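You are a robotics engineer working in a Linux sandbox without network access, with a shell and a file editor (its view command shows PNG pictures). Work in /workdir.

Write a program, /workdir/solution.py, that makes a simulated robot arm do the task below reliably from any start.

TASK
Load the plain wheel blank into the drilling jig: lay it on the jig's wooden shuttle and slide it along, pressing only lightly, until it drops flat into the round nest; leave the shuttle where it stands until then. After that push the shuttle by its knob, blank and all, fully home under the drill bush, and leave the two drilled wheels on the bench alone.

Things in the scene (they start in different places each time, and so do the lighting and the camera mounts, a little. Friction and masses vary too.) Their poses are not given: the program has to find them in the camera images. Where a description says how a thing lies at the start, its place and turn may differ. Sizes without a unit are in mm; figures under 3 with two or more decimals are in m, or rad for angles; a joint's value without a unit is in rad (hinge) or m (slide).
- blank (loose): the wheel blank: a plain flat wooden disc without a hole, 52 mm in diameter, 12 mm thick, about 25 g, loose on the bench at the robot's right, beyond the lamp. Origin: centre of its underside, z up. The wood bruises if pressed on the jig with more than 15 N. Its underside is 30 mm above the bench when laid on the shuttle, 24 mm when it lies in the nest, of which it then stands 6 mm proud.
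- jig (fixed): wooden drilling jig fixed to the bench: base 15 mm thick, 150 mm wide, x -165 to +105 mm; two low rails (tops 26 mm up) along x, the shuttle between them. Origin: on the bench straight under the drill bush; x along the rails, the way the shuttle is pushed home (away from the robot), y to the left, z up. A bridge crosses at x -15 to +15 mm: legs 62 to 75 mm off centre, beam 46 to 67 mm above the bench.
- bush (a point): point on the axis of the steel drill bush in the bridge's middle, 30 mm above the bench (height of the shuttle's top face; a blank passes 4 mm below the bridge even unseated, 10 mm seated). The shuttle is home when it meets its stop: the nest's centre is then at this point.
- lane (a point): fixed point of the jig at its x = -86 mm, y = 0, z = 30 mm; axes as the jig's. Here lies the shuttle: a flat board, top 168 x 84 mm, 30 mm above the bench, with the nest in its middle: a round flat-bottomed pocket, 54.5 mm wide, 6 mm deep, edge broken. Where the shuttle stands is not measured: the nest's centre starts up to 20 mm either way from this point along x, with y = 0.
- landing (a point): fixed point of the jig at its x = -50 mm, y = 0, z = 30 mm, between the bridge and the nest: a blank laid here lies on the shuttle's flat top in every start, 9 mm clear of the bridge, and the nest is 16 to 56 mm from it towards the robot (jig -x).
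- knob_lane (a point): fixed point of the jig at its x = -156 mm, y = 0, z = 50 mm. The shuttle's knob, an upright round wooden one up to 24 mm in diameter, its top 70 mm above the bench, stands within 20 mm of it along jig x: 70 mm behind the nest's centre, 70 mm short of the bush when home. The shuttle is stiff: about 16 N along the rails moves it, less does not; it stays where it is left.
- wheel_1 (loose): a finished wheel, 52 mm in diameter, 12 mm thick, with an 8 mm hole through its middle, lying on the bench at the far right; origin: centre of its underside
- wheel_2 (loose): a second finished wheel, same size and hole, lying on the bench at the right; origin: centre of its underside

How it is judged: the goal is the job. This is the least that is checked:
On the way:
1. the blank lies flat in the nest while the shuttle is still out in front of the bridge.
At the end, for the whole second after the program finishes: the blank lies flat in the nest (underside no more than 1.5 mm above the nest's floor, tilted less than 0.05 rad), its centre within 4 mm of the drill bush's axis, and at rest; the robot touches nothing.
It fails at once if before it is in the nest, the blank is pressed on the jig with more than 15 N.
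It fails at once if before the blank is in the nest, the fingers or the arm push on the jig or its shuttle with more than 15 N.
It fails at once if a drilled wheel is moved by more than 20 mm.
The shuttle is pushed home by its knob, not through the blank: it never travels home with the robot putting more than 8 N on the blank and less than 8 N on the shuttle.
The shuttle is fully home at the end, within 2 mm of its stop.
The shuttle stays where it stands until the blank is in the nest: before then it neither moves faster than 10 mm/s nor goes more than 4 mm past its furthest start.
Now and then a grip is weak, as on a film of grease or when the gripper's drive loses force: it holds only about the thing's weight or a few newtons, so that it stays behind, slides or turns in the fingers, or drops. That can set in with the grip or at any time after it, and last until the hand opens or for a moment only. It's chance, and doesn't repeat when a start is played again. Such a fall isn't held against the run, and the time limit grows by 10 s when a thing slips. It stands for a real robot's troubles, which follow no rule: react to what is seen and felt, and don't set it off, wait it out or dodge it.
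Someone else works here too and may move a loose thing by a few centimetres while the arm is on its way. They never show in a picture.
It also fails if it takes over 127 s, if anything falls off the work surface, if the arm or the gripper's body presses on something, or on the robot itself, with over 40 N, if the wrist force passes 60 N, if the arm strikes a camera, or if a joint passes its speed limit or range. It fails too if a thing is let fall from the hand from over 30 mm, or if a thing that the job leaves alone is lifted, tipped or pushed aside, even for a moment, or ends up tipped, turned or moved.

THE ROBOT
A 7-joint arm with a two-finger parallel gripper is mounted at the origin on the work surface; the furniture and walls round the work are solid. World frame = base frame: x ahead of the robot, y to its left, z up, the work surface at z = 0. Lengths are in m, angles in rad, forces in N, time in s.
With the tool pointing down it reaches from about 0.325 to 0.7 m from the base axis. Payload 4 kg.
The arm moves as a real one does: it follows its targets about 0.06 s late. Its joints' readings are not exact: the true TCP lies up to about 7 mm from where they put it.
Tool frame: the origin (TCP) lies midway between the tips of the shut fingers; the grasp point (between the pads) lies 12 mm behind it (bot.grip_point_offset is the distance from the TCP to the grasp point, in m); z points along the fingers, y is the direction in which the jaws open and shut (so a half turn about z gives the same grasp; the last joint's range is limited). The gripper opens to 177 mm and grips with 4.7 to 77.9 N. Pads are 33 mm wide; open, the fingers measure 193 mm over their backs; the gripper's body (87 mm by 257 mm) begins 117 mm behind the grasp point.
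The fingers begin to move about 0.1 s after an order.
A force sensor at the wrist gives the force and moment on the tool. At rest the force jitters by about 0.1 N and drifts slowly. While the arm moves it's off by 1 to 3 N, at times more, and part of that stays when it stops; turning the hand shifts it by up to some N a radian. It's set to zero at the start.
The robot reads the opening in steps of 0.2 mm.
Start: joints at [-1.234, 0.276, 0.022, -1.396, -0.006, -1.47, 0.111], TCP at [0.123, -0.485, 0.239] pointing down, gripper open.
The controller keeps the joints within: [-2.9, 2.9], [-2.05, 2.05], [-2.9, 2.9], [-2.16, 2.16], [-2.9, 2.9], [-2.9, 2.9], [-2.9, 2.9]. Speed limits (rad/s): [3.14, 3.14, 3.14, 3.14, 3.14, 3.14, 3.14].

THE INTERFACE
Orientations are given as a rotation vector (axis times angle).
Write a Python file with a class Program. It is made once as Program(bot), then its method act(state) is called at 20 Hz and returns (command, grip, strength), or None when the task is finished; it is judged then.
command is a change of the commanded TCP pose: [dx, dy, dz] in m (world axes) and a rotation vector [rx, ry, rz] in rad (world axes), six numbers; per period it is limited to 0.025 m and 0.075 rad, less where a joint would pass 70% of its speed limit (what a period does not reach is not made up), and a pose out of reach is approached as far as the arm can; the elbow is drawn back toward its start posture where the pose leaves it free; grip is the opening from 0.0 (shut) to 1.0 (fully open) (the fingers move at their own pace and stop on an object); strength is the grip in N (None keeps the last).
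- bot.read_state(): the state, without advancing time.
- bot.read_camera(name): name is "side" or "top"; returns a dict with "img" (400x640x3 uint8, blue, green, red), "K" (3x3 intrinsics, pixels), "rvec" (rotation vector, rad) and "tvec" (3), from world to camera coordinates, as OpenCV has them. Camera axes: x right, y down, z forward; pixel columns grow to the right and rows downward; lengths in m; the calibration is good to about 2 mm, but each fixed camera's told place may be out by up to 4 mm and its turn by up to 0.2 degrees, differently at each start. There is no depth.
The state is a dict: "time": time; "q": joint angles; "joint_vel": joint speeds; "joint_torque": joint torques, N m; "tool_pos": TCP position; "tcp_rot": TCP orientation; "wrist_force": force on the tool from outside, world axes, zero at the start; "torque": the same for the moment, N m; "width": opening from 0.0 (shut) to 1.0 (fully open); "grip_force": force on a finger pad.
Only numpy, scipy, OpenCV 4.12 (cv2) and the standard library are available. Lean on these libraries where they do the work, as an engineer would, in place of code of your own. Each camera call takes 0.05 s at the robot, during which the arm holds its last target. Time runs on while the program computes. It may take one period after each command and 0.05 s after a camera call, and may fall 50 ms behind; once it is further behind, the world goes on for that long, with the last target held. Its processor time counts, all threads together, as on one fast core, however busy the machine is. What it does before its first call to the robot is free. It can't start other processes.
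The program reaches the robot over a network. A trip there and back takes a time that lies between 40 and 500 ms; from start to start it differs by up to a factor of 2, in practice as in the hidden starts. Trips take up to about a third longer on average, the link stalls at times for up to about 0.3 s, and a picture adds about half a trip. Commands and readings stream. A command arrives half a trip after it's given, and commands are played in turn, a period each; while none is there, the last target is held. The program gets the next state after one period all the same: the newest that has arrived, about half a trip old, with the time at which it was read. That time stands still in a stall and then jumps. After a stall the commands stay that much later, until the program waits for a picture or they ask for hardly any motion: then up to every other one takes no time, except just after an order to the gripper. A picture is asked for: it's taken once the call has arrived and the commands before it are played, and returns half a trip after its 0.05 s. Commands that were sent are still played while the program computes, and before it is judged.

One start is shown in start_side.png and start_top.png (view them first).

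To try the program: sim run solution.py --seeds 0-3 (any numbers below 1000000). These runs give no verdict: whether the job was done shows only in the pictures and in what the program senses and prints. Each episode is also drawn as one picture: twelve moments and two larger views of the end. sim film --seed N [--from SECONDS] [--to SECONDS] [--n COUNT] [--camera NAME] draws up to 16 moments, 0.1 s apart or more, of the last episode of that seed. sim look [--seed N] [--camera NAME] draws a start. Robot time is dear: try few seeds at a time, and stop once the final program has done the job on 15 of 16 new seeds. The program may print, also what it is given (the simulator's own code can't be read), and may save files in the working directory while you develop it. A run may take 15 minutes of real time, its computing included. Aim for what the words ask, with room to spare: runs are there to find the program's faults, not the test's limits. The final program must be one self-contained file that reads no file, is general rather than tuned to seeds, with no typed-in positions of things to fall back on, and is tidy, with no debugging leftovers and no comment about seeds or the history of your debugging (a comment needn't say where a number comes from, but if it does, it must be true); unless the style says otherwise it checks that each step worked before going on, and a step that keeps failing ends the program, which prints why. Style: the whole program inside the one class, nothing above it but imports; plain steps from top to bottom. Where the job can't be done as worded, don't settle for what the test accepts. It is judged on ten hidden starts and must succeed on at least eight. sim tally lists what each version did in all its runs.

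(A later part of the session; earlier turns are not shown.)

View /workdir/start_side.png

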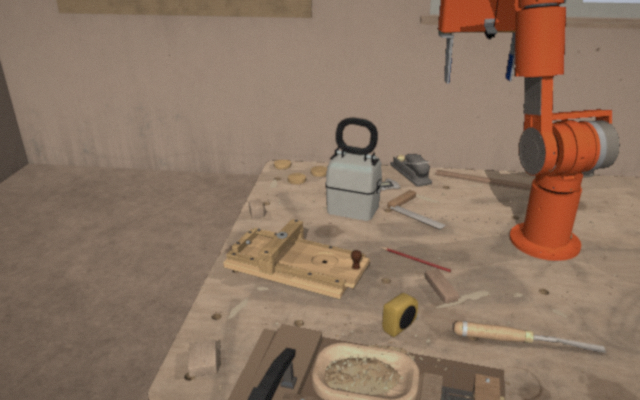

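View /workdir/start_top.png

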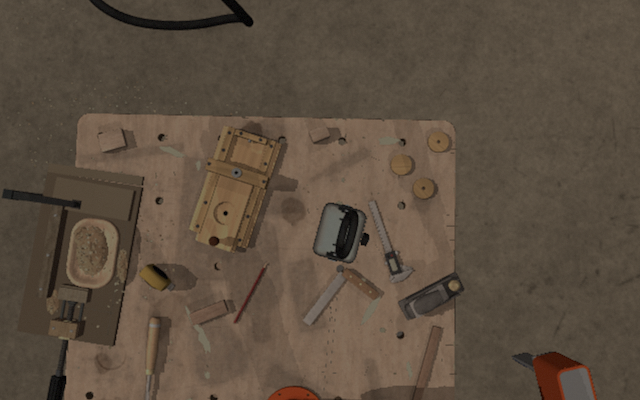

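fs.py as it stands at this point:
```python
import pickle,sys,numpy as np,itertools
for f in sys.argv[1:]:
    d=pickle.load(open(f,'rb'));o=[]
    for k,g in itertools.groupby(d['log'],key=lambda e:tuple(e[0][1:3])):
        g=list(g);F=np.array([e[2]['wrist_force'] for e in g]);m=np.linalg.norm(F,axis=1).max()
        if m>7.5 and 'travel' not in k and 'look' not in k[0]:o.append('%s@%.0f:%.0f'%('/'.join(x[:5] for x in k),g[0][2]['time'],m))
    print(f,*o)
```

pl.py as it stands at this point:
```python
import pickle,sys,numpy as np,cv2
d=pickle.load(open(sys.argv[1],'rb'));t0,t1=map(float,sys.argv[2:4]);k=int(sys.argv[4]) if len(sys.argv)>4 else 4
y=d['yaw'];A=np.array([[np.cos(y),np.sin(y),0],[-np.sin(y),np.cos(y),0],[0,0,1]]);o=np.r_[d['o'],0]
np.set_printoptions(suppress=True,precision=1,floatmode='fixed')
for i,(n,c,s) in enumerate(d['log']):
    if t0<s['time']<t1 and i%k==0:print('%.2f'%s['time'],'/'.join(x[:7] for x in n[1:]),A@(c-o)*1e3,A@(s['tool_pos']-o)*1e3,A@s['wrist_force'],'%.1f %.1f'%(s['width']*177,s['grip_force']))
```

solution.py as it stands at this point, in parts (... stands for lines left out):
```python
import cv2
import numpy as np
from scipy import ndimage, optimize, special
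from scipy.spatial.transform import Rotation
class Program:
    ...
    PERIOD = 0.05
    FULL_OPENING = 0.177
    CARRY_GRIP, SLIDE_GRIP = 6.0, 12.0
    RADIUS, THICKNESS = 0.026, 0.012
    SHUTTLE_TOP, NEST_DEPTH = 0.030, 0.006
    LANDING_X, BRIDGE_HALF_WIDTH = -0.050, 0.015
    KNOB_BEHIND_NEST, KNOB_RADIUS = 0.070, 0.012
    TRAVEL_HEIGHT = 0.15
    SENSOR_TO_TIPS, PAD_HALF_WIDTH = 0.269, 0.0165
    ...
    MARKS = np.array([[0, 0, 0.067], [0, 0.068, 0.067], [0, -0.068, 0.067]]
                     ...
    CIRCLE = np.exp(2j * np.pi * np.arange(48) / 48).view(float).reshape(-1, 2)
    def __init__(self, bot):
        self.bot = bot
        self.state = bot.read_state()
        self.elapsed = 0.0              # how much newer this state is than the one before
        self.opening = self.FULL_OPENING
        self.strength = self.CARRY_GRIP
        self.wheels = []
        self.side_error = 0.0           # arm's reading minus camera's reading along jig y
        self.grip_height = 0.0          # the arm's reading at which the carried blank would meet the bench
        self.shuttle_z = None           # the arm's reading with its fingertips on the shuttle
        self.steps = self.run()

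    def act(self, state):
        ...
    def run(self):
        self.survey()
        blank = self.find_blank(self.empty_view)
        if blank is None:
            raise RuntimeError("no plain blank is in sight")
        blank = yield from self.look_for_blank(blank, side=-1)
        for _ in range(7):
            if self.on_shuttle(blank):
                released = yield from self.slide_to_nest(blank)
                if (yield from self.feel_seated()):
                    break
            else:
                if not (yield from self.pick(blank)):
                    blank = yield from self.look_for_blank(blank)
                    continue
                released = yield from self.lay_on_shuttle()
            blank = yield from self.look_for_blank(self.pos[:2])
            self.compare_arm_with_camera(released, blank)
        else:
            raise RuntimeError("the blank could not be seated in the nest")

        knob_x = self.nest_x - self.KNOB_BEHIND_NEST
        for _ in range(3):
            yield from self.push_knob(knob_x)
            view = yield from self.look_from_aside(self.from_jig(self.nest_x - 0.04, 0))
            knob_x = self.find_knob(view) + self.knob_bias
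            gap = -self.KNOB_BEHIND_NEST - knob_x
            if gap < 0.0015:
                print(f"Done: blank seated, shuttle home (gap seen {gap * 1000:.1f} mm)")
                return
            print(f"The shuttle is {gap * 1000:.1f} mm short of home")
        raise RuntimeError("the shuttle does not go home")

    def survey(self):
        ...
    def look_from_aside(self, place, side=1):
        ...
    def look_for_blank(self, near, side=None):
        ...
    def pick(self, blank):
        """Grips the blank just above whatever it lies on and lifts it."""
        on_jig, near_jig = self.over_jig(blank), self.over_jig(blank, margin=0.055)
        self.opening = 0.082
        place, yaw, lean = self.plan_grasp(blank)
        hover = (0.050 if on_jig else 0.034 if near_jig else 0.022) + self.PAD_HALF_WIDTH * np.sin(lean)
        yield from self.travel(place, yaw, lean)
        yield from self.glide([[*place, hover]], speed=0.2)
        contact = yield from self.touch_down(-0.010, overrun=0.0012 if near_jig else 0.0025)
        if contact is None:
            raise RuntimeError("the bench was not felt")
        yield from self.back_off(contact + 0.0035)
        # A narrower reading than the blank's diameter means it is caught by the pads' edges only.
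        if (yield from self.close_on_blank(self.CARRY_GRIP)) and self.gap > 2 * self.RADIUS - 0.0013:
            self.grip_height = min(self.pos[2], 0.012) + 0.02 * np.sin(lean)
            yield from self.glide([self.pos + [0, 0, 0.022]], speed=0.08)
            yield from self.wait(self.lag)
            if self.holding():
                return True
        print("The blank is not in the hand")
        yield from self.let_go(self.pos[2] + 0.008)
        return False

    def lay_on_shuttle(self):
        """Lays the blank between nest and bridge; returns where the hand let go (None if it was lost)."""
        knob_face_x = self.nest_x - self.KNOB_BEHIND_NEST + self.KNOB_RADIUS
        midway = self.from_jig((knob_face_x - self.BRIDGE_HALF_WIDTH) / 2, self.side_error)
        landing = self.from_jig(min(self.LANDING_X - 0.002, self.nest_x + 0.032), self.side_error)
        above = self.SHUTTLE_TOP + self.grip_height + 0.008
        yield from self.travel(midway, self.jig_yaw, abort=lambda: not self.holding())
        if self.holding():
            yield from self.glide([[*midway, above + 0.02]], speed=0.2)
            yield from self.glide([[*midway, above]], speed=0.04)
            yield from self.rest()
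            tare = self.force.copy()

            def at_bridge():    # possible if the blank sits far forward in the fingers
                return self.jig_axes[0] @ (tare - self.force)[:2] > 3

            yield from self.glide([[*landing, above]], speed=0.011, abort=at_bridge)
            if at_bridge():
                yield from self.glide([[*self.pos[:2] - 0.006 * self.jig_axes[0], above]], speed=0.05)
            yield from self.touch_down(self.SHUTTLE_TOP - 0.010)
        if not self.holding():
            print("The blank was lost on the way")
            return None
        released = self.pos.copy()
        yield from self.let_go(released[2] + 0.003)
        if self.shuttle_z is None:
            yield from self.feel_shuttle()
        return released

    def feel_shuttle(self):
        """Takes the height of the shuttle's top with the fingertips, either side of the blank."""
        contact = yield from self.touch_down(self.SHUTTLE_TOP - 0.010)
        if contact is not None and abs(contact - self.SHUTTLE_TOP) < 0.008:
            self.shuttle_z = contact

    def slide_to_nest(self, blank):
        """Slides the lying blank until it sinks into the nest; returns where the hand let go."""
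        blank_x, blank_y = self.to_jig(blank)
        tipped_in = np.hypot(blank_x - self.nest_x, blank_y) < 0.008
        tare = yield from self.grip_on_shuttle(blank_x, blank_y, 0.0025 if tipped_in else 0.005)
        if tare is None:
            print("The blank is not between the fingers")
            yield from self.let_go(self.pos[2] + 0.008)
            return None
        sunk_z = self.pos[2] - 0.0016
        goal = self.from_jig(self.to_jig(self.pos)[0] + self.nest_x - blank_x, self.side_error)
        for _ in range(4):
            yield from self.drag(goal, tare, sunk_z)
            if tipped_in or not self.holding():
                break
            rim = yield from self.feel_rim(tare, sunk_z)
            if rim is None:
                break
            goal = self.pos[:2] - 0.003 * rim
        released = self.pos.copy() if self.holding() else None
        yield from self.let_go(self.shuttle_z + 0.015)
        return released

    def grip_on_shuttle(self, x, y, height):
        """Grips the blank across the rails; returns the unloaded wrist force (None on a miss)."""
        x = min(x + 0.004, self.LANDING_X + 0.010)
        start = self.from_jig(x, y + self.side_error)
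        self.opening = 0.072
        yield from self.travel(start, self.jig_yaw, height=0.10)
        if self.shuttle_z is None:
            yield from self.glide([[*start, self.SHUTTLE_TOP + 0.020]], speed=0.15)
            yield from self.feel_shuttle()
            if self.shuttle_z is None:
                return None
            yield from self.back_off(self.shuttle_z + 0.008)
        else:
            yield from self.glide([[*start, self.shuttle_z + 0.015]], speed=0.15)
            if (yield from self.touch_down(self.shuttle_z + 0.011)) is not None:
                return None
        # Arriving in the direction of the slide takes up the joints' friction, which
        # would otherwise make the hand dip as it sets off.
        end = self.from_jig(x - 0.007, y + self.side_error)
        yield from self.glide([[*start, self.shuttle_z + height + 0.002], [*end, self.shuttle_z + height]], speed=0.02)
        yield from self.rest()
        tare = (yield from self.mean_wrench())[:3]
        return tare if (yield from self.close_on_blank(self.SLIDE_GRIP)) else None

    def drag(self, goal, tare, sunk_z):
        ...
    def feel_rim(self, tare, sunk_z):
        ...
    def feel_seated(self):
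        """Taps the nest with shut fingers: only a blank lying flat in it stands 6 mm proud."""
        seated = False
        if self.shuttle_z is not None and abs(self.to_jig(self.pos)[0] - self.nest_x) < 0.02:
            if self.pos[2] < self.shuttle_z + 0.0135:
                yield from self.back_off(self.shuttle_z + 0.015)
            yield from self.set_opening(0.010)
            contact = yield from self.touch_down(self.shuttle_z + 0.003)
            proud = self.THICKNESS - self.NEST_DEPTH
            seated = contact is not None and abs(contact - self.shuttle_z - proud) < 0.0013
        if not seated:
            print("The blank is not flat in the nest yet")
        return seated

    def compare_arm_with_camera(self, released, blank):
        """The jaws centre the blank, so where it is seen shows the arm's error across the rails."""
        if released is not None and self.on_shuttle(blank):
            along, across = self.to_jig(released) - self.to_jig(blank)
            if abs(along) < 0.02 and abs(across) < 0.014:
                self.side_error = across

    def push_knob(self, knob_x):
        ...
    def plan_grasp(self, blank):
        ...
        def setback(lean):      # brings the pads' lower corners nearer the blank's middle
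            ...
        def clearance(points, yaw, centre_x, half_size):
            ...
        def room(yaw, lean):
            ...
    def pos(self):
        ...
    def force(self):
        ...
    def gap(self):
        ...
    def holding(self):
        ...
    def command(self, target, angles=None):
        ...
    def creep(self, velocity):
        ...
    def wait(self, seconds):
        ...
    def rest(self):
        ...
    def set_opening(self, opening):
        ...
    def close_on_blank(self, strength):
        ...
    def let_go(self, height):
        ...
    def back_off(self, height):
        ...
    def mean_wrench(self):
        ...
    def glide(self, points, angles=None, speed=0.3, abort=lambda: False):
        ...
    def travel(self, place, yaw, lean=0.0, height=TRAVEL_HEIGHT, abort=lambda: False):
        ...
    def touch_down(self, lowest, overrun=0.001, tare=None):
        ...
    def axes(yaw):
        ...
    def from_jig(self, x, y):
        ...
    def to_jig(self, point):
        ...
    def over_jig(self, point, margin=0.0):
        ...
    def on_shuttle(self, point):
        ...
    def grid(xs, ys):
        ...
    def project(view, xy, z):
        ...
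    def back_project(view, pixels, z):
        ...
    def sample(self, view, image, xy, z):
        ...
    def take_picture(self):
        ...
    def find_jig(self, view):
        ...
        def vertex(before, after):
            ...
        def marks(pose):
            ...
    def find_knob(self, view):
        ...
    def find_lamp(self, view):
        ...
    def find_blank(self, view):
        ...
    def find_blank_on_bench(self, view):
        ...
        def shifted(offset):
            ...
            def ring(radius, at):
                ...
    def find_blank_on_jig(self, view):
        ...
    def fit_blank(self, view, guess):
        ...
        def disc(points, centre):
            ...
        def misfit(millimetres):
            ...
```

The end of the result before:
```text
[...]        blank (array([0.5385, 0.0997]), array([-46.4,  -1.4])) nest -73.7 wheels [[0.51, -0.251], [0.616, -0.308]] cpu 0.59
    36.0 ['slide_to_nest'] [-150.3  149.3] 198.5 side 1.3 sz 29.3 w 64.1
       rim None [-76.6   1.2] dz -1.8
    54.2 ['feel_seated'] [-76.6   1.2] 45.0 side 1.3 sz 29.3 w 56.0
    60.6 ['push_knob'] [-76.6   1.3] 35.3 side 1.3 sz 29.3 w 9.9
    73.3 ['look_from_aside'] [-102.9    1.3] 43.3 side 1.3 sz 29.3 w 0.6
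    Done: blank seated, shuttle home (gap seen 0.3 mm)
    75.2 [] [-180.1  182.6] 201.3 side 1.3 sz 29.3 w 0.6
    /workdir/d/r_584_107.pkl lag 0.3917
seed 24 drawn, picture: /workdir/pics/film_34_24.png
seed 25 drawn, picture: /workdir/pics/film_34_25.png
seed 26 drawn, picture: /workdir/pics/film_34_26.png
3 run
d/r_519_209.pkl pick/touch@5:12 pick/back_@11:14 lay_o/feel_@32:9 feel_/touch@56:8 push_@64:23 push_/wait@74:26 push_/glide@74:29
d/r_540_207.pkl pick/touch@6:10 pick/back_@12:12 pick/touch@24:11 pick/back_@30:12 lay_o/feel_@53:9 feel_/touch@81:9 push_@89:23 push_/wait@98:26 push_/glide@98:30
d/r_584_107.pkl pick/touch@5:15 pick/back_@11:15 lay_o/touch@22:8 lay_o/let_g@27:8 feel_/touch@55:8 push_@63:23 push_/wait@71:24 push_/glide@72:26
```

```bash
cd /workdir; python3 - <<'E'
s=open('solution.py').read()
def sub(a,b,new):
    global s
    i=s.index(a);j=s.index(b,i) if b else len(s);s=s[:i]+new+s[j:]
def rep(a,b):
    global s
    assert a in s,a
    s=s.replace(a,b)
rep("        self.shuttle_z = None           # the arm's reading with its fingertips on the shuttle\n","        self.side_known = False\n        self.shuttle_z = self.SHUTTLE_TOP    # the arm's reading with its fingertips on the shuttle\n")
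rep("            self.grip_height = min(","            if not near_jig:\n                self.shuttle_z = contact - self.PAD_HALF_WIDTH * np.sin(lean) + self.SHUTTLE_TOP\n            self.grip_height = min(")
sub('        if self.shuttle_z is None:\n            yield from self.feel_shuttle()\n        return','    def slide_to_nest','''        # The fingertips, either side of the blank, take the exact height of the shuttle's top.
        contact = yield from self.touch_down(self.shuttle_z - 0.004)
        if contact is not None and contact < self.shuttle_z + 0.004:
            self.shuttle_z = contact
        return released

''')
sub('        self.opening = 0.072\n        yield from self.travel(start','        # Arriving in','''        self.opening = 0.072 if self.side_known else 0.082
        yield from self.travel(start, self.jig_yaw, height=0.10)
        yield from self.glide([[*start, self.shuttle_z + 0.015]], speed=0.15)
        if (yield from self.touch_down(self.shuttle_z + 0.011)) is not None:
            return None
''')
rep("if self.shuttle_z is not None and abs(","if abs(")
rep("self.side_error = across","self.side_error, self.side_known = across, True")
open('solution.py','w').write(s)
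E
cat > inj_a.txt <<'E'
    def command(s,*a):
        c,g,f=super().command(*a)
        n=s.log[-1][0] if s.log else []
        if 'lay_on_shuttle' in n and 'travel' not in n and s.pos[2]<.052 and not hasattr(s,'t0'): s.t0=s.state['time']
        if hasattr(s,'t0') and s.state['time']<s.t0+.5: g=.06/.177
        return c,g,f
E
cat > inj_b.txt <<'E'
    def command(s,*a):
        c,g,f=super().command(*a)
        n=s.log[-1][0] if s.log else []
        if 'drag' in n and not hasattr(s,'t0') and s.to_jig(s.pos)[0]<s.nest_x+.007: s.t0=s.state['time']
        if hasattr(s,'t0') and not hasattr(s,'over'):
            g=max(g,.0535/.177)
            if 'let_go' in n:s.over=1
        return c,g,f
E
rm d/r_*; python3 mkdev.py inj_a.txt;  sim run dev.py --seeds 20,27 | grep -v "^       blank (array(\[ 0.[0-9 ]*, -"; python3 mkdev.py inj_b.txt;  sim run dev.py --seeds 22 | grep -v "^       blank (array(\[ 0.[0-9 ]*, -"; python3 fs.py d/r_*
```

```text
seed 20: ran (77.07 s, 0.28 s of it while the program computed)
  peaks (forces smoothed over 0.04 s; joint_speed as a share of its limit): {'wrist_N': 25.96, 'joint_speed': 0.25}; upsets: ['blank was moved 26 mm at 2.0 s']
  printed:
    0.0 ['look_for_blank'] [-498.8 -699.4] 236.9 side 0.0 sz 30.0 w 177.0
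       grasp [ 0.581 -0.225] [0.03 0.  ]
    1.9 ['pick'] [-213.2 -587.3] 156.4 side 0.0 sz 30.0 w 177.0
    13.6 ['lay_on_shuttle'] [ -42.8 -449.6] 24.8 side 0.0 sz 29.0 w 51.6
    The blank was lost on the way
    23.2 ['look_for_blank'] [-58.1   2.4] 41.1 side 0.0 sz 29.0 w 40.0
       blank (array([0.5635, 0.2154]), array([-51.2,  -7. ])) nest -89.5 wheels [[0.548, -0.358], [0.674, -0.321]] cpu 0.62
    25.6 ['slide_to_nest'] [-270.1  144.7] 188.7 side 0.0 sz 29.0 w 40.0
       rim [-0.47 -0.89] [-92.6   0. ] dz -0.1
       rim [-0.6 -0.8] [-90.6   4. ] dz -0.2
       rim [ 0.44 -0.9 ] [-89.1   6.5] dz -0.2
       rim None [-91.4  10. ] dz -1.6
    54.4 ['feel_seated'] [-89.1   8.2] 43.8 side 0.0 sz 29.0 w 56.0
    59.4 ['push_knob'] [-89.    8.1] 35.2 side 0.0 sz 29.0 w 9.9
    72.7 ['look_from_aside'] [-105.3   -0.9] 43.1 side 0.0 sz 29.0 w 0.6
    Done: blank seated, shuttle home (gap seen -0.3 mm)
    75.0 [] [-283.1  148. ] 193.2 side 0.0 sz 29.0 w 0.6
    /workdir/d/r_614_223.pkl lag 0.35
seed 27: ran (80.06 s, 0.48 s of it while the program computed)
  peaks (forces smoothed over 0.04 s; joint_speed as a share of its limit): {'wrist_N': 26.54, 'joint_speed': 0.24}; upsets: ['blank was moved 32 mm at 2.1 s']
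  printed:
    0.0 ['look_for_blank'] [-379.3 -725.4] 236.9 side 0.0 sz 30.0 w 177.0
       grasp [ 0.586  -0.2785] [-0.14  0.  ]
    1.9 ['pick'] [-157.2 -623. ] 164.3 side 0.0 sz 30.0 w 177.0
    14.2 ['lay_on_shuttle'] [  53.7 -475.8] 24.8 side 0.0 sz 29.0 w 51.6
    The blank was lost on the way
    25.4 ['look_for_blank'] [-52.1   0.1] 35.7 side 0.0 sz 29.0 w 40.0
       blank (array([0.511 , 0.2052]), array([-68.6,  -0.3])) nest -68.3 wheels [[0.454, -0.338], [0.681, -0.338]] cpu 0.56
    27.4 ['slide_to_nest'] [-284.9  129. ] 199.0 side 0.0 sz 29.0 w 40.0
    39.9 ['feel_seated'] [-71.2   4. ] 44.9 side 0.0 sz 29.0 w 56.0
    The blank is not flat in the nest yet
    43.6 ['look_for_blank'] [-71.1   3.2] 40.8 side 0.0 sz 29.0 w 9.9
       blank (array([0.51  , 0.2034]), array([-69.4,  -2.1])) nest -68.3 wheels [[0.455, -0.339], [0.681, -0.338]] cpu 0.56
    45.6 ['slide_to_nest'] [-278.5  124.7] 199.3 side 7.6 sz 29.0 w 9.9
    58.9 ['feel_seated'] [-70.2   8.2] 45.2 side 7.6 sz 29.0 w 56.0
    64.5 ['push_knob'] [-70.3   8.2] 35.2 side 7.6 sz 29.0 w 9.9
    76.2 ['look_from_aside'] [-110.     7.5] 43.1 side 7.6 sz 29.0 w 0.6
    Done: blank seated, shuttle home (gap seen -0.5 mm)
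    78.0 [] [-257.6  107.9] 200.9 side 7.6 sz 29.0 w 0.6
    /workdir/d/r_579_198.pkl lag 0.35
seed 20 drawn, picture: /workdir/pics/film_36_20.png
seed 27 drawn, picture: /workdir/pics/film_36_27.png
2 run
seed 22: ran (91.47 s, 0.54 s of it while the program computed)
  peaks (forces smoothed over 0.04 s; joint_speed as a share of its limit): {'wrist_N': 25.84, 'joint_speed': 0.24}
  printed:
    0.0 ['look_for_blank'] [-533.3 -659.7] 236.9 side 0.0 sz 30.0 w 177.0
       grasp [ 0.563  -0.2635] [-0.14  0.  ]
    1.9 ['pick'] [-260.  -590.7] 155.5 side 0.0 sz 30.0 w 177.0
    13.5 ['lay_on_shuttle'] [ -81.7 -482.2] 24.1 side 0.0 sz 29.0 w 51.6
    32.3 ['look_for_blank'] [-56.5   1. ] 29.3 side 0.0 sz 29.3 w 64.1
       blank (array([0.5484, 0.2104]), array([-49.3,  -7.4])) nest -87.7 wheels [[0.464, -0.286], [0.663, -0.321]] cpu 0.52
    34.5 ['slide_to_nest'] [-289.5  173.2] 199.0 side 7.3 sz 29.3 w 64.1
       rim None [-90.4   7.4] dz -1.9
    52.4 ['feel_seated'] [-90.5   7.7] 45.2 side 7.3 sz 29.3 w 56.0
    The blank is not flat in the nest yet
    56.1 ['look_for_blank'] [-90.4   7.5] 39.9 side 7.3 sz 29.3 w 9.9
       blank (array([0.5097, 0.2142]), array([-87.5,  -0.1])) nest -87.7 wheels [[0.464, -0.286], [0.663, -0.321]] cpu 0.60
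    58.0 ['slide_to_nest'] [-283.4  168.1] 199.0 side 7.5 sz 29.3 w 9.9
    69.4 ['feel_seated'] [-89.8   7.8] 45.2 side 7.5 sz 29.3 w 56.0
    75.0 ['push_knob'] [-89.9   7.7] 35.2 side 7.5 sz 29.3 w 9.9
    87.8 ['look_from_aside'] [-106.8    7.4] 43.4 side 7.5 sz 29.3 w 0.6
    Done: blank seated, shuttle home (gap seen 0.5 mm)
    89.7 [] [-288.5  172.3] 201.8 side 7.5 sz 29.3 w 0.6
    /workdir/d/r_596_222.pkl lag 0.35
seed 22 drawn, picture: /workdir/pics/film_37_22.png
1 run
d/r_579_198.pkl pick/touch@5:12 pick/back_@11:17 slide/grip_@27:14 slide/let_g@37:8 push_@67:22 push_/wait@74:25 push_/glide@74:27
d/r_596_222.pkl pick/touch@5:16 pick/back_@10:20 push_@78:23 push_/wait@86:24 push_/glide@86:26
d/r_614_223.pkl pick/touch@5:12 pick/back_@10:12 lay_o/touch@22:11 slide/feel_@40:8 slide/drag@42:8 slide/feel_@43:8 slide/drag@45:8 slide/feel_@46:8 slide/drag@48:8 push_@62:23 push_/wait@71:25 push_/glide@71:27
```

```bash
cd /workdir; python3 pl.py d/r_579_198.pkl 27 37.5 1 | awk -F'[][]' '{split($6,a," "); if (a[1]^2+a[2]^2+a[3]^2>40) print}' | head -30; python3 - <<'E'
s=open('solution.py').read()
a="""                if (yield from self.feel_seated()):
                    break
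"""
assert a in s
s=s.replace(a,"""                if (yield from self.feel_seated()):
                    self.compare_arm_with_camera(released, self.from_jig(self.nest_x, 0))
                    break
""")
open('solution.py','w').write(s)
E
sed -n 1,400p solution.py
```

```text
36.26 slide_t/grip_on/close_o/set_ope/wait [-68.5   1.8  30.8] [-71.2   0.7  32.5] [-1.1  8.7 -1.0] 62.1 4.0
36.31 slide_t/grip_on/close_o/set_ope/wait [-68.5   1.8  30.8] [-71.5   5.2  32.7] [-1.3 13.6 -0.0] 52.3 4.5
36.34 slide_t/grip_on/close_o/set_ope/wait [-68.5   1.8  30.8] [-71.5   5.6  32.7] [-0.7 10.3  1.6] 51.0 12.1
36.39 slide_t/grip_on/close_o/set_ope/wait [-68.5   1.8  30.8] [-71.6   5.5  32.8] [0.1 7.8 1.4] 51.0 12.0
36.46 slide_t/grip_on/close_o/set_ope/wait [-68.5   1.8  30.8] [-71.5   5.5  32.8] [0.0 8.0 1.1] 51.0 12.0
36.51 slide_t/grip_on/close_o/set_ope/wait [-68.5   1.8  30.8] [-71.5   5.5  32.8] [0.3 7.8 1.2] 51.0 12.0
36.56 slide_t/grip_on/close_o/set_ope/wait [-68.5   1.8  30.8] [-71.5   5.5  32.8] [0.3 7.7 1.2] 51.0 12.0
36.59 slide_t/let_go/set_ope/wait [-68.5   1.8  30.8] [-71.5   5.5  32.8] [0.1 7.7 1.2] 51.0 12.0
36.64 slide_t/let_go/set_ope/wait [-68.5   1.8  30.8] [-71.5   5.5  32.8] [0.2 7.8 1.1] 51.0 12.0
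36.68 slide_t/let_go/set_ope/wait [-68.5   1.8  30.8] [-71.5   5.5  32.8] [0.1 7.6 1.3] 51.0 12.0
36.73 slide_t/let_go/set_ope/wait [-68.5   1.8  30.8] [-71.5   5.5  32.8] [0.3 7.6 1.1] 51.0 12.0
36.79 slide_t/let_go/set_ope/wait [-68.5   1.8  30.8] [-71.5   5.4  32.9] [0.3 7.6 1.1] 51.0 12.0
36.84 slide_t/let_go/set_ope/wait [-68.5   1.8  30.8] [-71.5   5.5  32.8] [0.2 7.7 1.1] 51.0 12.0
36.90 slide_t/let_go/set_ope/wait [-68.5   1.8  30.8] [-71.5   5.5  32.8] [0.3 7.6 1.0] 51.0 12.0
36.95 slide_t/let_go/set_ope/wait [-68.5   1.8  30.8] [-71.5   5.4  32.8] [0.2 7.4 1.2] 51.0 12.0
37.01 slide_t/let_go/set_ope/wait [-68.5   1.8  30.8] [-71.5   5.5  32.9] [0.2 7.6 1.0] 51.0 12.0
37.05 slide_t/let_go/set_ope/wait [-68.5   1.8  30.8] [-71.5   5.4  32.8] [0.4 7.2 1.0] 51.2 3.3
import cv2
import numpy as np
from scipy import ndimage, optimize, special
from scipy.spatial.transform import Rotation


class Program:
    """Loads the wheel blank into the drilling jig and pushes the shuttle home.

    The steps are generators that yield one command per period; run() lists them.
    The hand points down. Its yaw is the heading of the tool's x axis, so at the jig's
    yaw the jaws close across the rails. Its lean tips its body towards that heading.
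    """

    PERIOD = 0.05
    FULL_OPENING = 0.177
    CARRY_GRIP, SLIDE_GRIP = 6.0, 12.0
    RADIUS, THICKNESS = 0.026, 0.012
    SHUTTLE_TOP, NEST_DEPTH = 0.030, 0.006
    LANDING_X, BRIDGE_HALF_WIDTH = -0.050, 0.015
    KNOB_BEHIND_NEST, KNOB_RADIUS = 0.070, 0.012
    TRAVEL_HEIGHT = 0.15
    SENSOR_TO_TIPS, PAD_HALF_WIDTH = 0.269, 0.0165
    # Dark marks of the jig in its own frame: bush hole, bridge screws, rail screws.
    MARKS = np.array([[0, 0, 0.067], [0, 0.068, 0.067], [0, -0.068, 0.067]]
                     + [[x, y, 0.026] for x in (0.09, 0.045, -0.09, -0.15) for y in (0.054, -0.054)])
    CIRCLE = np.exp(2j * np.pi * np.arange(48) / 48).view(float).reshape(-1, 2)

    def __init__(self, bot):
        self.bot = bot
        self.state = bot.read_state()
        self.elapsed = 0.0              # how much newer this state is than the one before
        self.opening = self.FULL_OPENING
        self.strength = self.CARRY_GRIP
        self.wheels = []
        self.side_error = 0.0           # arm's reading minus camera's reading along jig y
        self.grip_height = 0.0          # the arm's reading at which the carried blank would meet the bench
        self.side_known = False
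        self.shuttle_z = self.SHUTTLE_TOP    # the arm's reading with its fingertips on the shuttle
        self.steps = self.run()

    def act(self, state):
        self.elapsed = np.clip(state["time"] - self.state["time"], 0, 2 * self.PERIOD)
        self.state = state
        try:
            return next(self.steps, None)
        except RuntimeError as reason:
            print("Stopped:", reason)
            return None

    # ------------------------------------------------------------------ the job

    def run(self):
        self.survey()
        blank = self.find_blank(self.empty_view)
        if blank is None:
            raise RuntimeError("no plain blank is in sight")
        blank = yield from self.look_for_blank(blank, side=-1)
        for _ in range(7):
            if self.on_shuttle(blank):
                released = yield from self.slide_to_nest(blank)
                if (yield from self.feel_seated()):
                    self.compare_arm_with_camera(released, self.from_jig(self.nest_x, 0))
                    break
            else:
                if not (yield from self.pick(blank)):
                    blank = yield from self.look_for_blank(blank)
                    continue
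                released = yield from self.lay_on_shuttle()
            blank = yield from self.look_for_blank(self.pos[:2])
            self.compare_arm_with_camera(released, blank)
        else:
            raise RuntimeError("the blank could not be seated in the nest")

        knob_x = self.nest_x - self.KNOB_BEHIND_NEST
        for _ in range(3):
            yield from self.push_knob(knob_x)
            view = yield from self.look_from_aside(self.from_jig(self.nest_x - 0.04, 0))
            knob_x = self.find_knob(view) + self.knob_bias
            gap = -self.KNOB_BEHIND_NEST - knob_x
            if gap < 0.0015:
                print(f"Done: blank seated, shuttle home (gap seen {gap * 1000:.1f} mm)")
                return
            print(f"The shuttle is {gap * 1000:.1f} mm short of home")
        raise RuntimeError("the shuttle does not go home")

    def survey(self):
        """Takes the first picture and finds the jig, the nest and the lamp in it."""
        self.empty_view = self.take_picture()
        self.lag = np.clip(self.bot.read_state()["time"] - self.state["time"], 0.35, 0.6)
        self.state = self.bot.read_state()
        self.target = self.pos.copy()
        self.trim = np.zeros(3)         # target minus reading at a recent stop
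        heading = Rotation.from_rotvec(self.state["tcp_rot"]).apply([1, 0, 0])
        self.angles = np.array([np.arctan2(heading[1], heading[0]), 0.0])    # yaw, lean
        self.find_jig(self.empty_view)
        self.knob_bias = self.nest_x - self.KNOB_BEHIND_NEST - self.find_knob(self.empty_view)
        self.lamp = self.find_lamp(self.empty_view)

    def look_from_aside(self, place, side=1):
        """Swings the arm to the left (+1) or right (-1), out of the view of a place, and takes a picture."""
        azimuth = np.arctan2(place[1], place[0])
        swing, radius = (0.50, 0.47) if side > 0 else (-0.33, 0.56)
        aside = radius * self.axes(azimuth + swing)[0]
        yield from self.travel(aside, azimuth, height=0.20 if side > 0 else self.TRAVEL_HEIGHT)
        return self.take_picture()

    def look_for_blank(self, near, side=None):
        """Looks with the arm beside the likely place, then, if need be, on its other side."""
        side = side or (1 if near[1] > self.lamp[:, 1].mean() else -1)
        beyond_lamp = np.array([self.lamp[:, 0].max(), self.lamp[:, 1].min()])
        views = {1: self.from_jig(self.nest_x - 0.04, 0), -1: near if near[1] < beyond_lamp[1] else beyond_lamp}
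        for turn in (side, -side):
            blank = self.find_blank((yield from self.look_from_aside(views[turn], turn)))
            if blank is not None:
                return blank
        raise RuntimeError("the blank is nowhere to be seen")

    def pick(self, blank):
        """Grips the blank just above whatever it lies on and lifts it."""
        on_jig, near_jig = self.over_jig(blank), self.over_jig(blank, margin=0.055)
        self.opening = 0.082
        place, yaw, lean = self.plan_grasp(blank)
        hover = (0.050 if on_jig else 0.034 if near_jig else 0.022) + self.PAD_HALF_WIDTH * np.sin(lean)
        yield from self.travel(place, yaw, lean)
        yield from self.glide([[*place, hover]], speed=0.2)
        contact = yield from self.touch_down(-0.010, overrun=0.0012 if near_jig else 0.0025)
        if contact is None:
            raise RuntimeError("the bench was not felt")
        yield from self.back_off(contact + 0.0035)
        # A narrower reading than the blank's diameter means it is caught by the pads' edges only.
        if (yield from self.close_on_blank(self.CARRY_GRIP)) and self.gap > 2 * self.RADIUS - 0.0013:
            if not near_jig:
                self.shuttle_z = contact - self.PAD_HALF_WIDTH * np.sin(lean) + self.SHUTTLE_TOP
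            self.grip_height = min(self.pos[2], 0.012) + 0.02 * np.sin(lean)
            yield from self.glide([self.pos + [0, 0, 0.022]], speed=0.08)
            yield from self.wait(self.lag)
            if self.holding():
                return True
        print("The blank is not in the hand")
        yield from self.let_go(self.pos[2] + 0.008)
        return False

    def lay_on_shuttle(self):
        """Lays the blank between nest and bridge; returns where the hand let go (None if it was lost)."""
        knob_face_x = self.nest_x - self.KNOB_BEHIND_NEST + self.KNOB_RADIUS
        midway = self.from_jig((knob_face_x - self.BRIDGE_HALF_WIDTH) / 2, self.side_error)
        landing = self.from_jig(min(self.LANDING_X - 0.002, self.nest_x + 0.032), self.side_error)
        above = self.SHUTTLE_TOP + self.grip_height + 0.008
        yield from self.travel(midway, self.jig_yaw, abort=lambda: not self.holding())
        if self.holding():
            yield from self.glide([[*midway, above + 0.02]], speed=0.2)
            yield from self.glide([[*midway, above]], speed=0.04)
            yield from self.rest()
            tare = self.force.copy()

            def at_bridge():    # possible if the blank sits far forward in the fingers
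                return self.jig_axes[0] @ (tare - self.force)[:2] > 3

            yield from self.glide([[*landing, above]], speed=0.011, abort=at_bridge)
            if at_bridge():
                yield from self.glide([[*self.pos[:2] - 0.006 * self.jig_axes[0], above]], speed=0.05)
            yield from self.touch_down(self.SHUTTLE_TOP - 0.010)
        if not self.holding():
            print("The blank was lost on the way")
            return None
        released = self.pos.copy()
        yield from self.let_go(released[2] + 0.003)
        # The fingertips, either side of the blank, take the exact height of the shuttle's top.
        contact = yield from self.touch_down(self.shuttle_z - 0.004)
        if contact is not None and contact < self.shuttle_z + 0.004:
            self.shuttle_z = contact
        return released

    def slide_to_nest(self, blank):
        """Slides the lying blank until it sinks into the nest; returns where the hand let go."""
        blank_x, blank_y = self.to_jig(blank)
        tipped_in = np.hypot(blank_x - self.nest_x, blank_y) < 0.008
        tare = yield from self.grip_on_shuttle(blank_x, blank_y, 0.0025 if tipped_in else 0.005)
        if tare is None:
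            print("The blank is not between the fingers")
            yield from self.let_go(self.pos[2] + 0.008)
            return None
        sunk_z = self.pos[2] - 0.0016
        goal = self.from_jig(self.to_jig(self.pos)[0] + self.nest_x - blank_x, self.side_error)
        for _ in range(4):
            yield from self.drag(goal, tare, sunk_z)
            if tipped_in or not self.holding():
                break
            rim = yield from self.feel_rim(tare, sunk_z)
            if rim is None:
                break
            goal = self.pos[:2] - 0.003 * rim
        released = self.pos.copy() if self.holding() else None
        yield from self.let_go(self.shuttle_z + 0.015)
        return released

    def grip_on_shuttle(self, x, y, height):
        """Grips the blank across the rails; returns the unloaded wrist force (None on a miss)."""
        x = min(x + 0.004, self.LANDING_X + 0.010)
        start = self.from_jig(x, y + self.side_error)
        self.opening = 0.072 if self.side_known else 0.082
        yield from self.travel(start, self.jig_yaw, height=0.10)
        yield from self.glide([[*start, self.shuttle_z + 0.015]], speed=0.15)
        if (yield from self.touch_down(self.shuttle_z + 0.011)) is not None:
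            return None
        # Arriving in the direction of the slide takes up the joints' friction, which
        # would otherwise make the hand dip as it sets off.
        end = self.from_jig(x - 0.007, y + self.side_error)
        yield from self.glide([[*start, self.shuttle_z + height + 0.002], [*end, self.shuttle_z + height]], speed=0.02)
        yield from self.rest()
        tare = (yield from self.mean_wrench())[:3]
        return tare if (yield from self.close_on_blank(self.SLIDE_GRIP)) else None

    def drag(self, goal, tare, sunk_z):
        """Slides the gripped blank to the goal, pressing with about 2 N."""
        deadline = self.state["time"] + np.linalg.norm(goal - self.pos[:2]) / 0.010 + 4
        while self.holding() and self.state["time"] < deadline:
            load = self.force - tare
            error = self.jig_axes @ (goal - self.pos[:2])
            left = np.abs(error).max()
            if left < 0.0006 or (left < 0.004 and self.pos[2] < sunk_z) or np.linalg.norm(load[:2]) > 7:
                break
            velocity = np.clip(error * 0.45 / self.lag, -0.010, 0.010) @ self.jig_axes
            yield self.creep([*velocity, np.clip((load[2] - 2.0) * 0.0003, -0.001, 0.003)])

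    def feel_rim(self, tare, sunk_z):
        """Presses a little more. Returns the direction in which the blank rests on the nest's
        rim, or None if it sinks in or the direction cannot be told."""
        yield from self.rest()
        before = yield from self.mean_wrench()
        if self.pos[2] < sunk_z or before[2] - tare[2] > 5:
            return None
        contact = yield from self.touch_down(sunk_z, overrun=0.0007, tare=before[2])
        if contact is None or contact < sunk_z:
            return None
        fx, fy, fz, mx, my, _ = (yield from self.mean_wrench()) - before
        lever = self.SENSOR_TO_TIPS + 0.005
        support = np.array([-my - lever * fx, mx - lever * fy]) / max(fz, 1.0)
        distance = np.linalg.norm(support)
        return support / distance if fz > 2 and 0.008 < distance < 0.05 else None

    def feel_seated(self):
        """Taps the nest with shut fingers: only a blank lying flat in it stands 6 mm proud."""
        seated = False
        if abs(self.to_jig(self.pos)[0] - self.nest_x) < 0.02:
            if self.pos[2] < self.shuttle_z + 0.0135:
                yield from self.back_off(self.shuttle_z + 0.015)
            yield from self.set_opening(0.010)
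            contact = yield from self.touch_down(self.shuttle_z + 0.003)
            proud = self.THICKNESS - self.NEST_DEPTH
            seated = contact is not None and abs(contact - self.shuttle_z - proud) < 0.0013
        if not seated:
            print("The blank is not flat in the nest yet")
        return seated

    def compare_arm_with_camera(self, released, blank):
        """The jaws centre the blank, so where it is seen shows the arm's error across the rails."""
        if released is not None and self.on_shuttle(blank):
            along, across = self.to_jig(released) - self.to_jig(blank)
            if abs(along) < 0.02 and abs(across) < 0.014:
                self.side_error, self.side_known = across, True

    def push_knob(self, knob_x):
        """Pushes the knob from behind with shut fingers until the stop is felt."""
        self.opening = 0.0
        behind = self.from_jig(knob_x - 0.043, self.side_error)
        height = self.shuttle_z + 0.014
        yield from self.travel(behind, self.jig_yaw, height=0.10)
        yield from self.glide([[*behind, height]], speed=0.08)
        yield from self.rest()
        tare = self.force.copy()
        home_x = -self.KNOB_BEHIND_NEST - 0.016    # replaced once the knob is felt
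        met_knob = False
        deadline = self.state["time"] + 15
        while self.state["time"] < deadline:
            x, y = self.to_jig(self.pos)
            load = self.force - tare
            push = -self.jig_axes[0] @ load[:2]
            if not met_knob and push > 8:
                met_knob, home_x = True, x - knob_x - self.KNOB_BEHIND_NEST
            if push > (22 if home_x - x < 0.003 else 28) or x > home_x + 0.008:
                break
            if met_knob:    # the pads cling to the knob, so give way to any load up or down
                speed = np.clip((home_x - x) * 0.4 / self.lag, 0.005, 0.020)
                yield self.creep([*speed * self.jig_axes[0], 0.00015 * load[2] + 0.5 * (height - self.pos[2])])
            else:
                yield self.creep([*np.array([0.012, self.side_error - y]) @ self.jig_axes, height - self.pos[2]])
        yield from self.wait(0.2)
        yield from self.glide([[*self.pos[:2] - 0.012 * self.jig_axes[0], height]], speed=0.05)
        yield from self.rest()

    def plan_grasp(self, blank):
        """Place, yaw and lean that keep the hand's body off the lamp and the fingers off all else."""
        low = [wheel + self.RADIUS * self.CIRCLE for wheel in self.wheels]
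        low.append(self.from_jig(self.nest_x - self.KNOB_BEHIND_NEST, 0) + self.KNOB_RADIUS * self.CIRCLE)
        low += [self.from_jig(x, y)[None] for x in (-0.015, 0.015) for y in np.linspace(-0.075, 0.075, 20)]
        if not self.over_jig(blank):
            low += [self.from_jig(x, y)[None] for y in (-0.075, 0.075) for x in np.linspace(-0.165, 0.105, 30)]
        low = np.vstack(low + [self.lamp])

        def setback(lean):      # brings the pads' lower corners nearer the blank's middle
            return 0.02 * np.sin(lean)

        def clearance(points, yaw, centre_x, half_size):
            local = (points - blank) @ self.axes(yaw).T - [centre_x, 0]
            return np.linalg.norm(np.maximum(np.abs(local) - half_size, 0), axis=1).min()

        def room(yaw, lean):
            sway, back = np.sin(lean), setback(lean)
            body = clearance(self.lamp, yaw, 0.18 * sway - back, [0.030 + 0.05 * sway, 0.129])
            wrist_camera = clearance(self.lamp, yaw, 0.135 * sway - back - 0.045, [0.022, 0.030])
            fingers = clearance(low, yaw, -back, [self.PAD_HALF_WIDTH, 0.050])
            return min(body / 0.035, wrist_camera / 0.030, fingers / 0.025, 1)

        yaws = np.arctan2(blank[1], blank[0]) + np.arange(-2.2, 2.2, 0.1)
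        rooms = {(yaw, lean): room(yaw, lean) for yaw in yaws for lean in (0, 0.15, 0.3, 0.45)}
        choices = [angles for angles in rooms if rooms[angles] > 0]
        if not choices:
            raise RuntimeError("there is no room for the hand round the blank")
        yaw, lean = max(choices, key=lambda a: rooms[a] - 0.05 * abs(a[0] - self.jig_yaw) - 0.8 * a[1])
        return blank - setback(lean) * self.axes(yaw)[0], yaw, lean

    # ------------------------------------------------------------------ moving

    @property
    def pos(self):
        return np.asarray(self.state["tool_pos"])

    @property
    def force(self):
        return np.asarray(self.state["wrist_force"])

    @property
    def gap(self):
        return self.state["width"] * self.FULL_OPENING

    def holding(self):
        return abs(self.gap - 2 * self.RADIUS) < 0.003

    def command(self, target, angles=None):
        turn = np.zeros(3)
        if angles is not None:
            turn = (Rotation.from_euler("ZY", angles) * Rotation.from_euler("ZY", self.angles).inv()).as_rotvec()
            self.angles = angles
        change, self.target = target - self.target, np.array(target)
        return np.r_[change, turn], self.opening / self.FULL_OPENING, self.strength

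    def creep(self, velocity):
        """One period of a sensor-guided move; it pauses while no new readings arrive."""
        return self.command(self.target + np.asarray(velocity) * self.elapsed)

    def wait(self, seconds):
        end = self.state["time"] + seconds
        while self.state["time"] < end:
            yield self.command(self.target)

    def rest(self):
        """Waits until the commands on their way have been played and the arm stands still."""
        yield from self.wait(self.lag - 0.1)
        for _ in range(12):
            before = self.pos
            yield from self.wait(0.12)
            if np.linalg.norm(self.pos - before) < 0.00025:
                break

    def set_opening(self, opening):
        self.opening = opening
        yield from self.wait(self.lag + 0.15)
        for _ in range(20):
            before = self.state["width"]
            yield from self.wait(0.12)
            if abs(self.state["width"] - before) < 0.002:
                break

    def close_on_blank(self, strength):
        self.strength = strength
        yield from self.set_opening(0.040)
        return self.holding()

    def let_go(self, height):
        """Frees the blank, rises, and only then opens wider: loaded fingertips would drag the hand."""
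        if self.holding():
            yield from self.set_opening(2 * self.RADIUS + 0.004)
        yield from self.back_off(height)
        self.opening = 0.064

    def back_off(self, height):
        """Rises to a height by way of a little more, since the joints stick on very short moves."""
        place = self.pos[:2]
        yield from self.glide([[*place, height + 0.005], [*place, height]], speed=0.025)
        yield from self.rest()

    def mean_wrench(self):
        samples = []
        for _ in range(6):
            yield self.command(self.target)
            samples.append(np.r_[self.force, self.state["torque"]])
        return np.mean(samples, axis=0)
```

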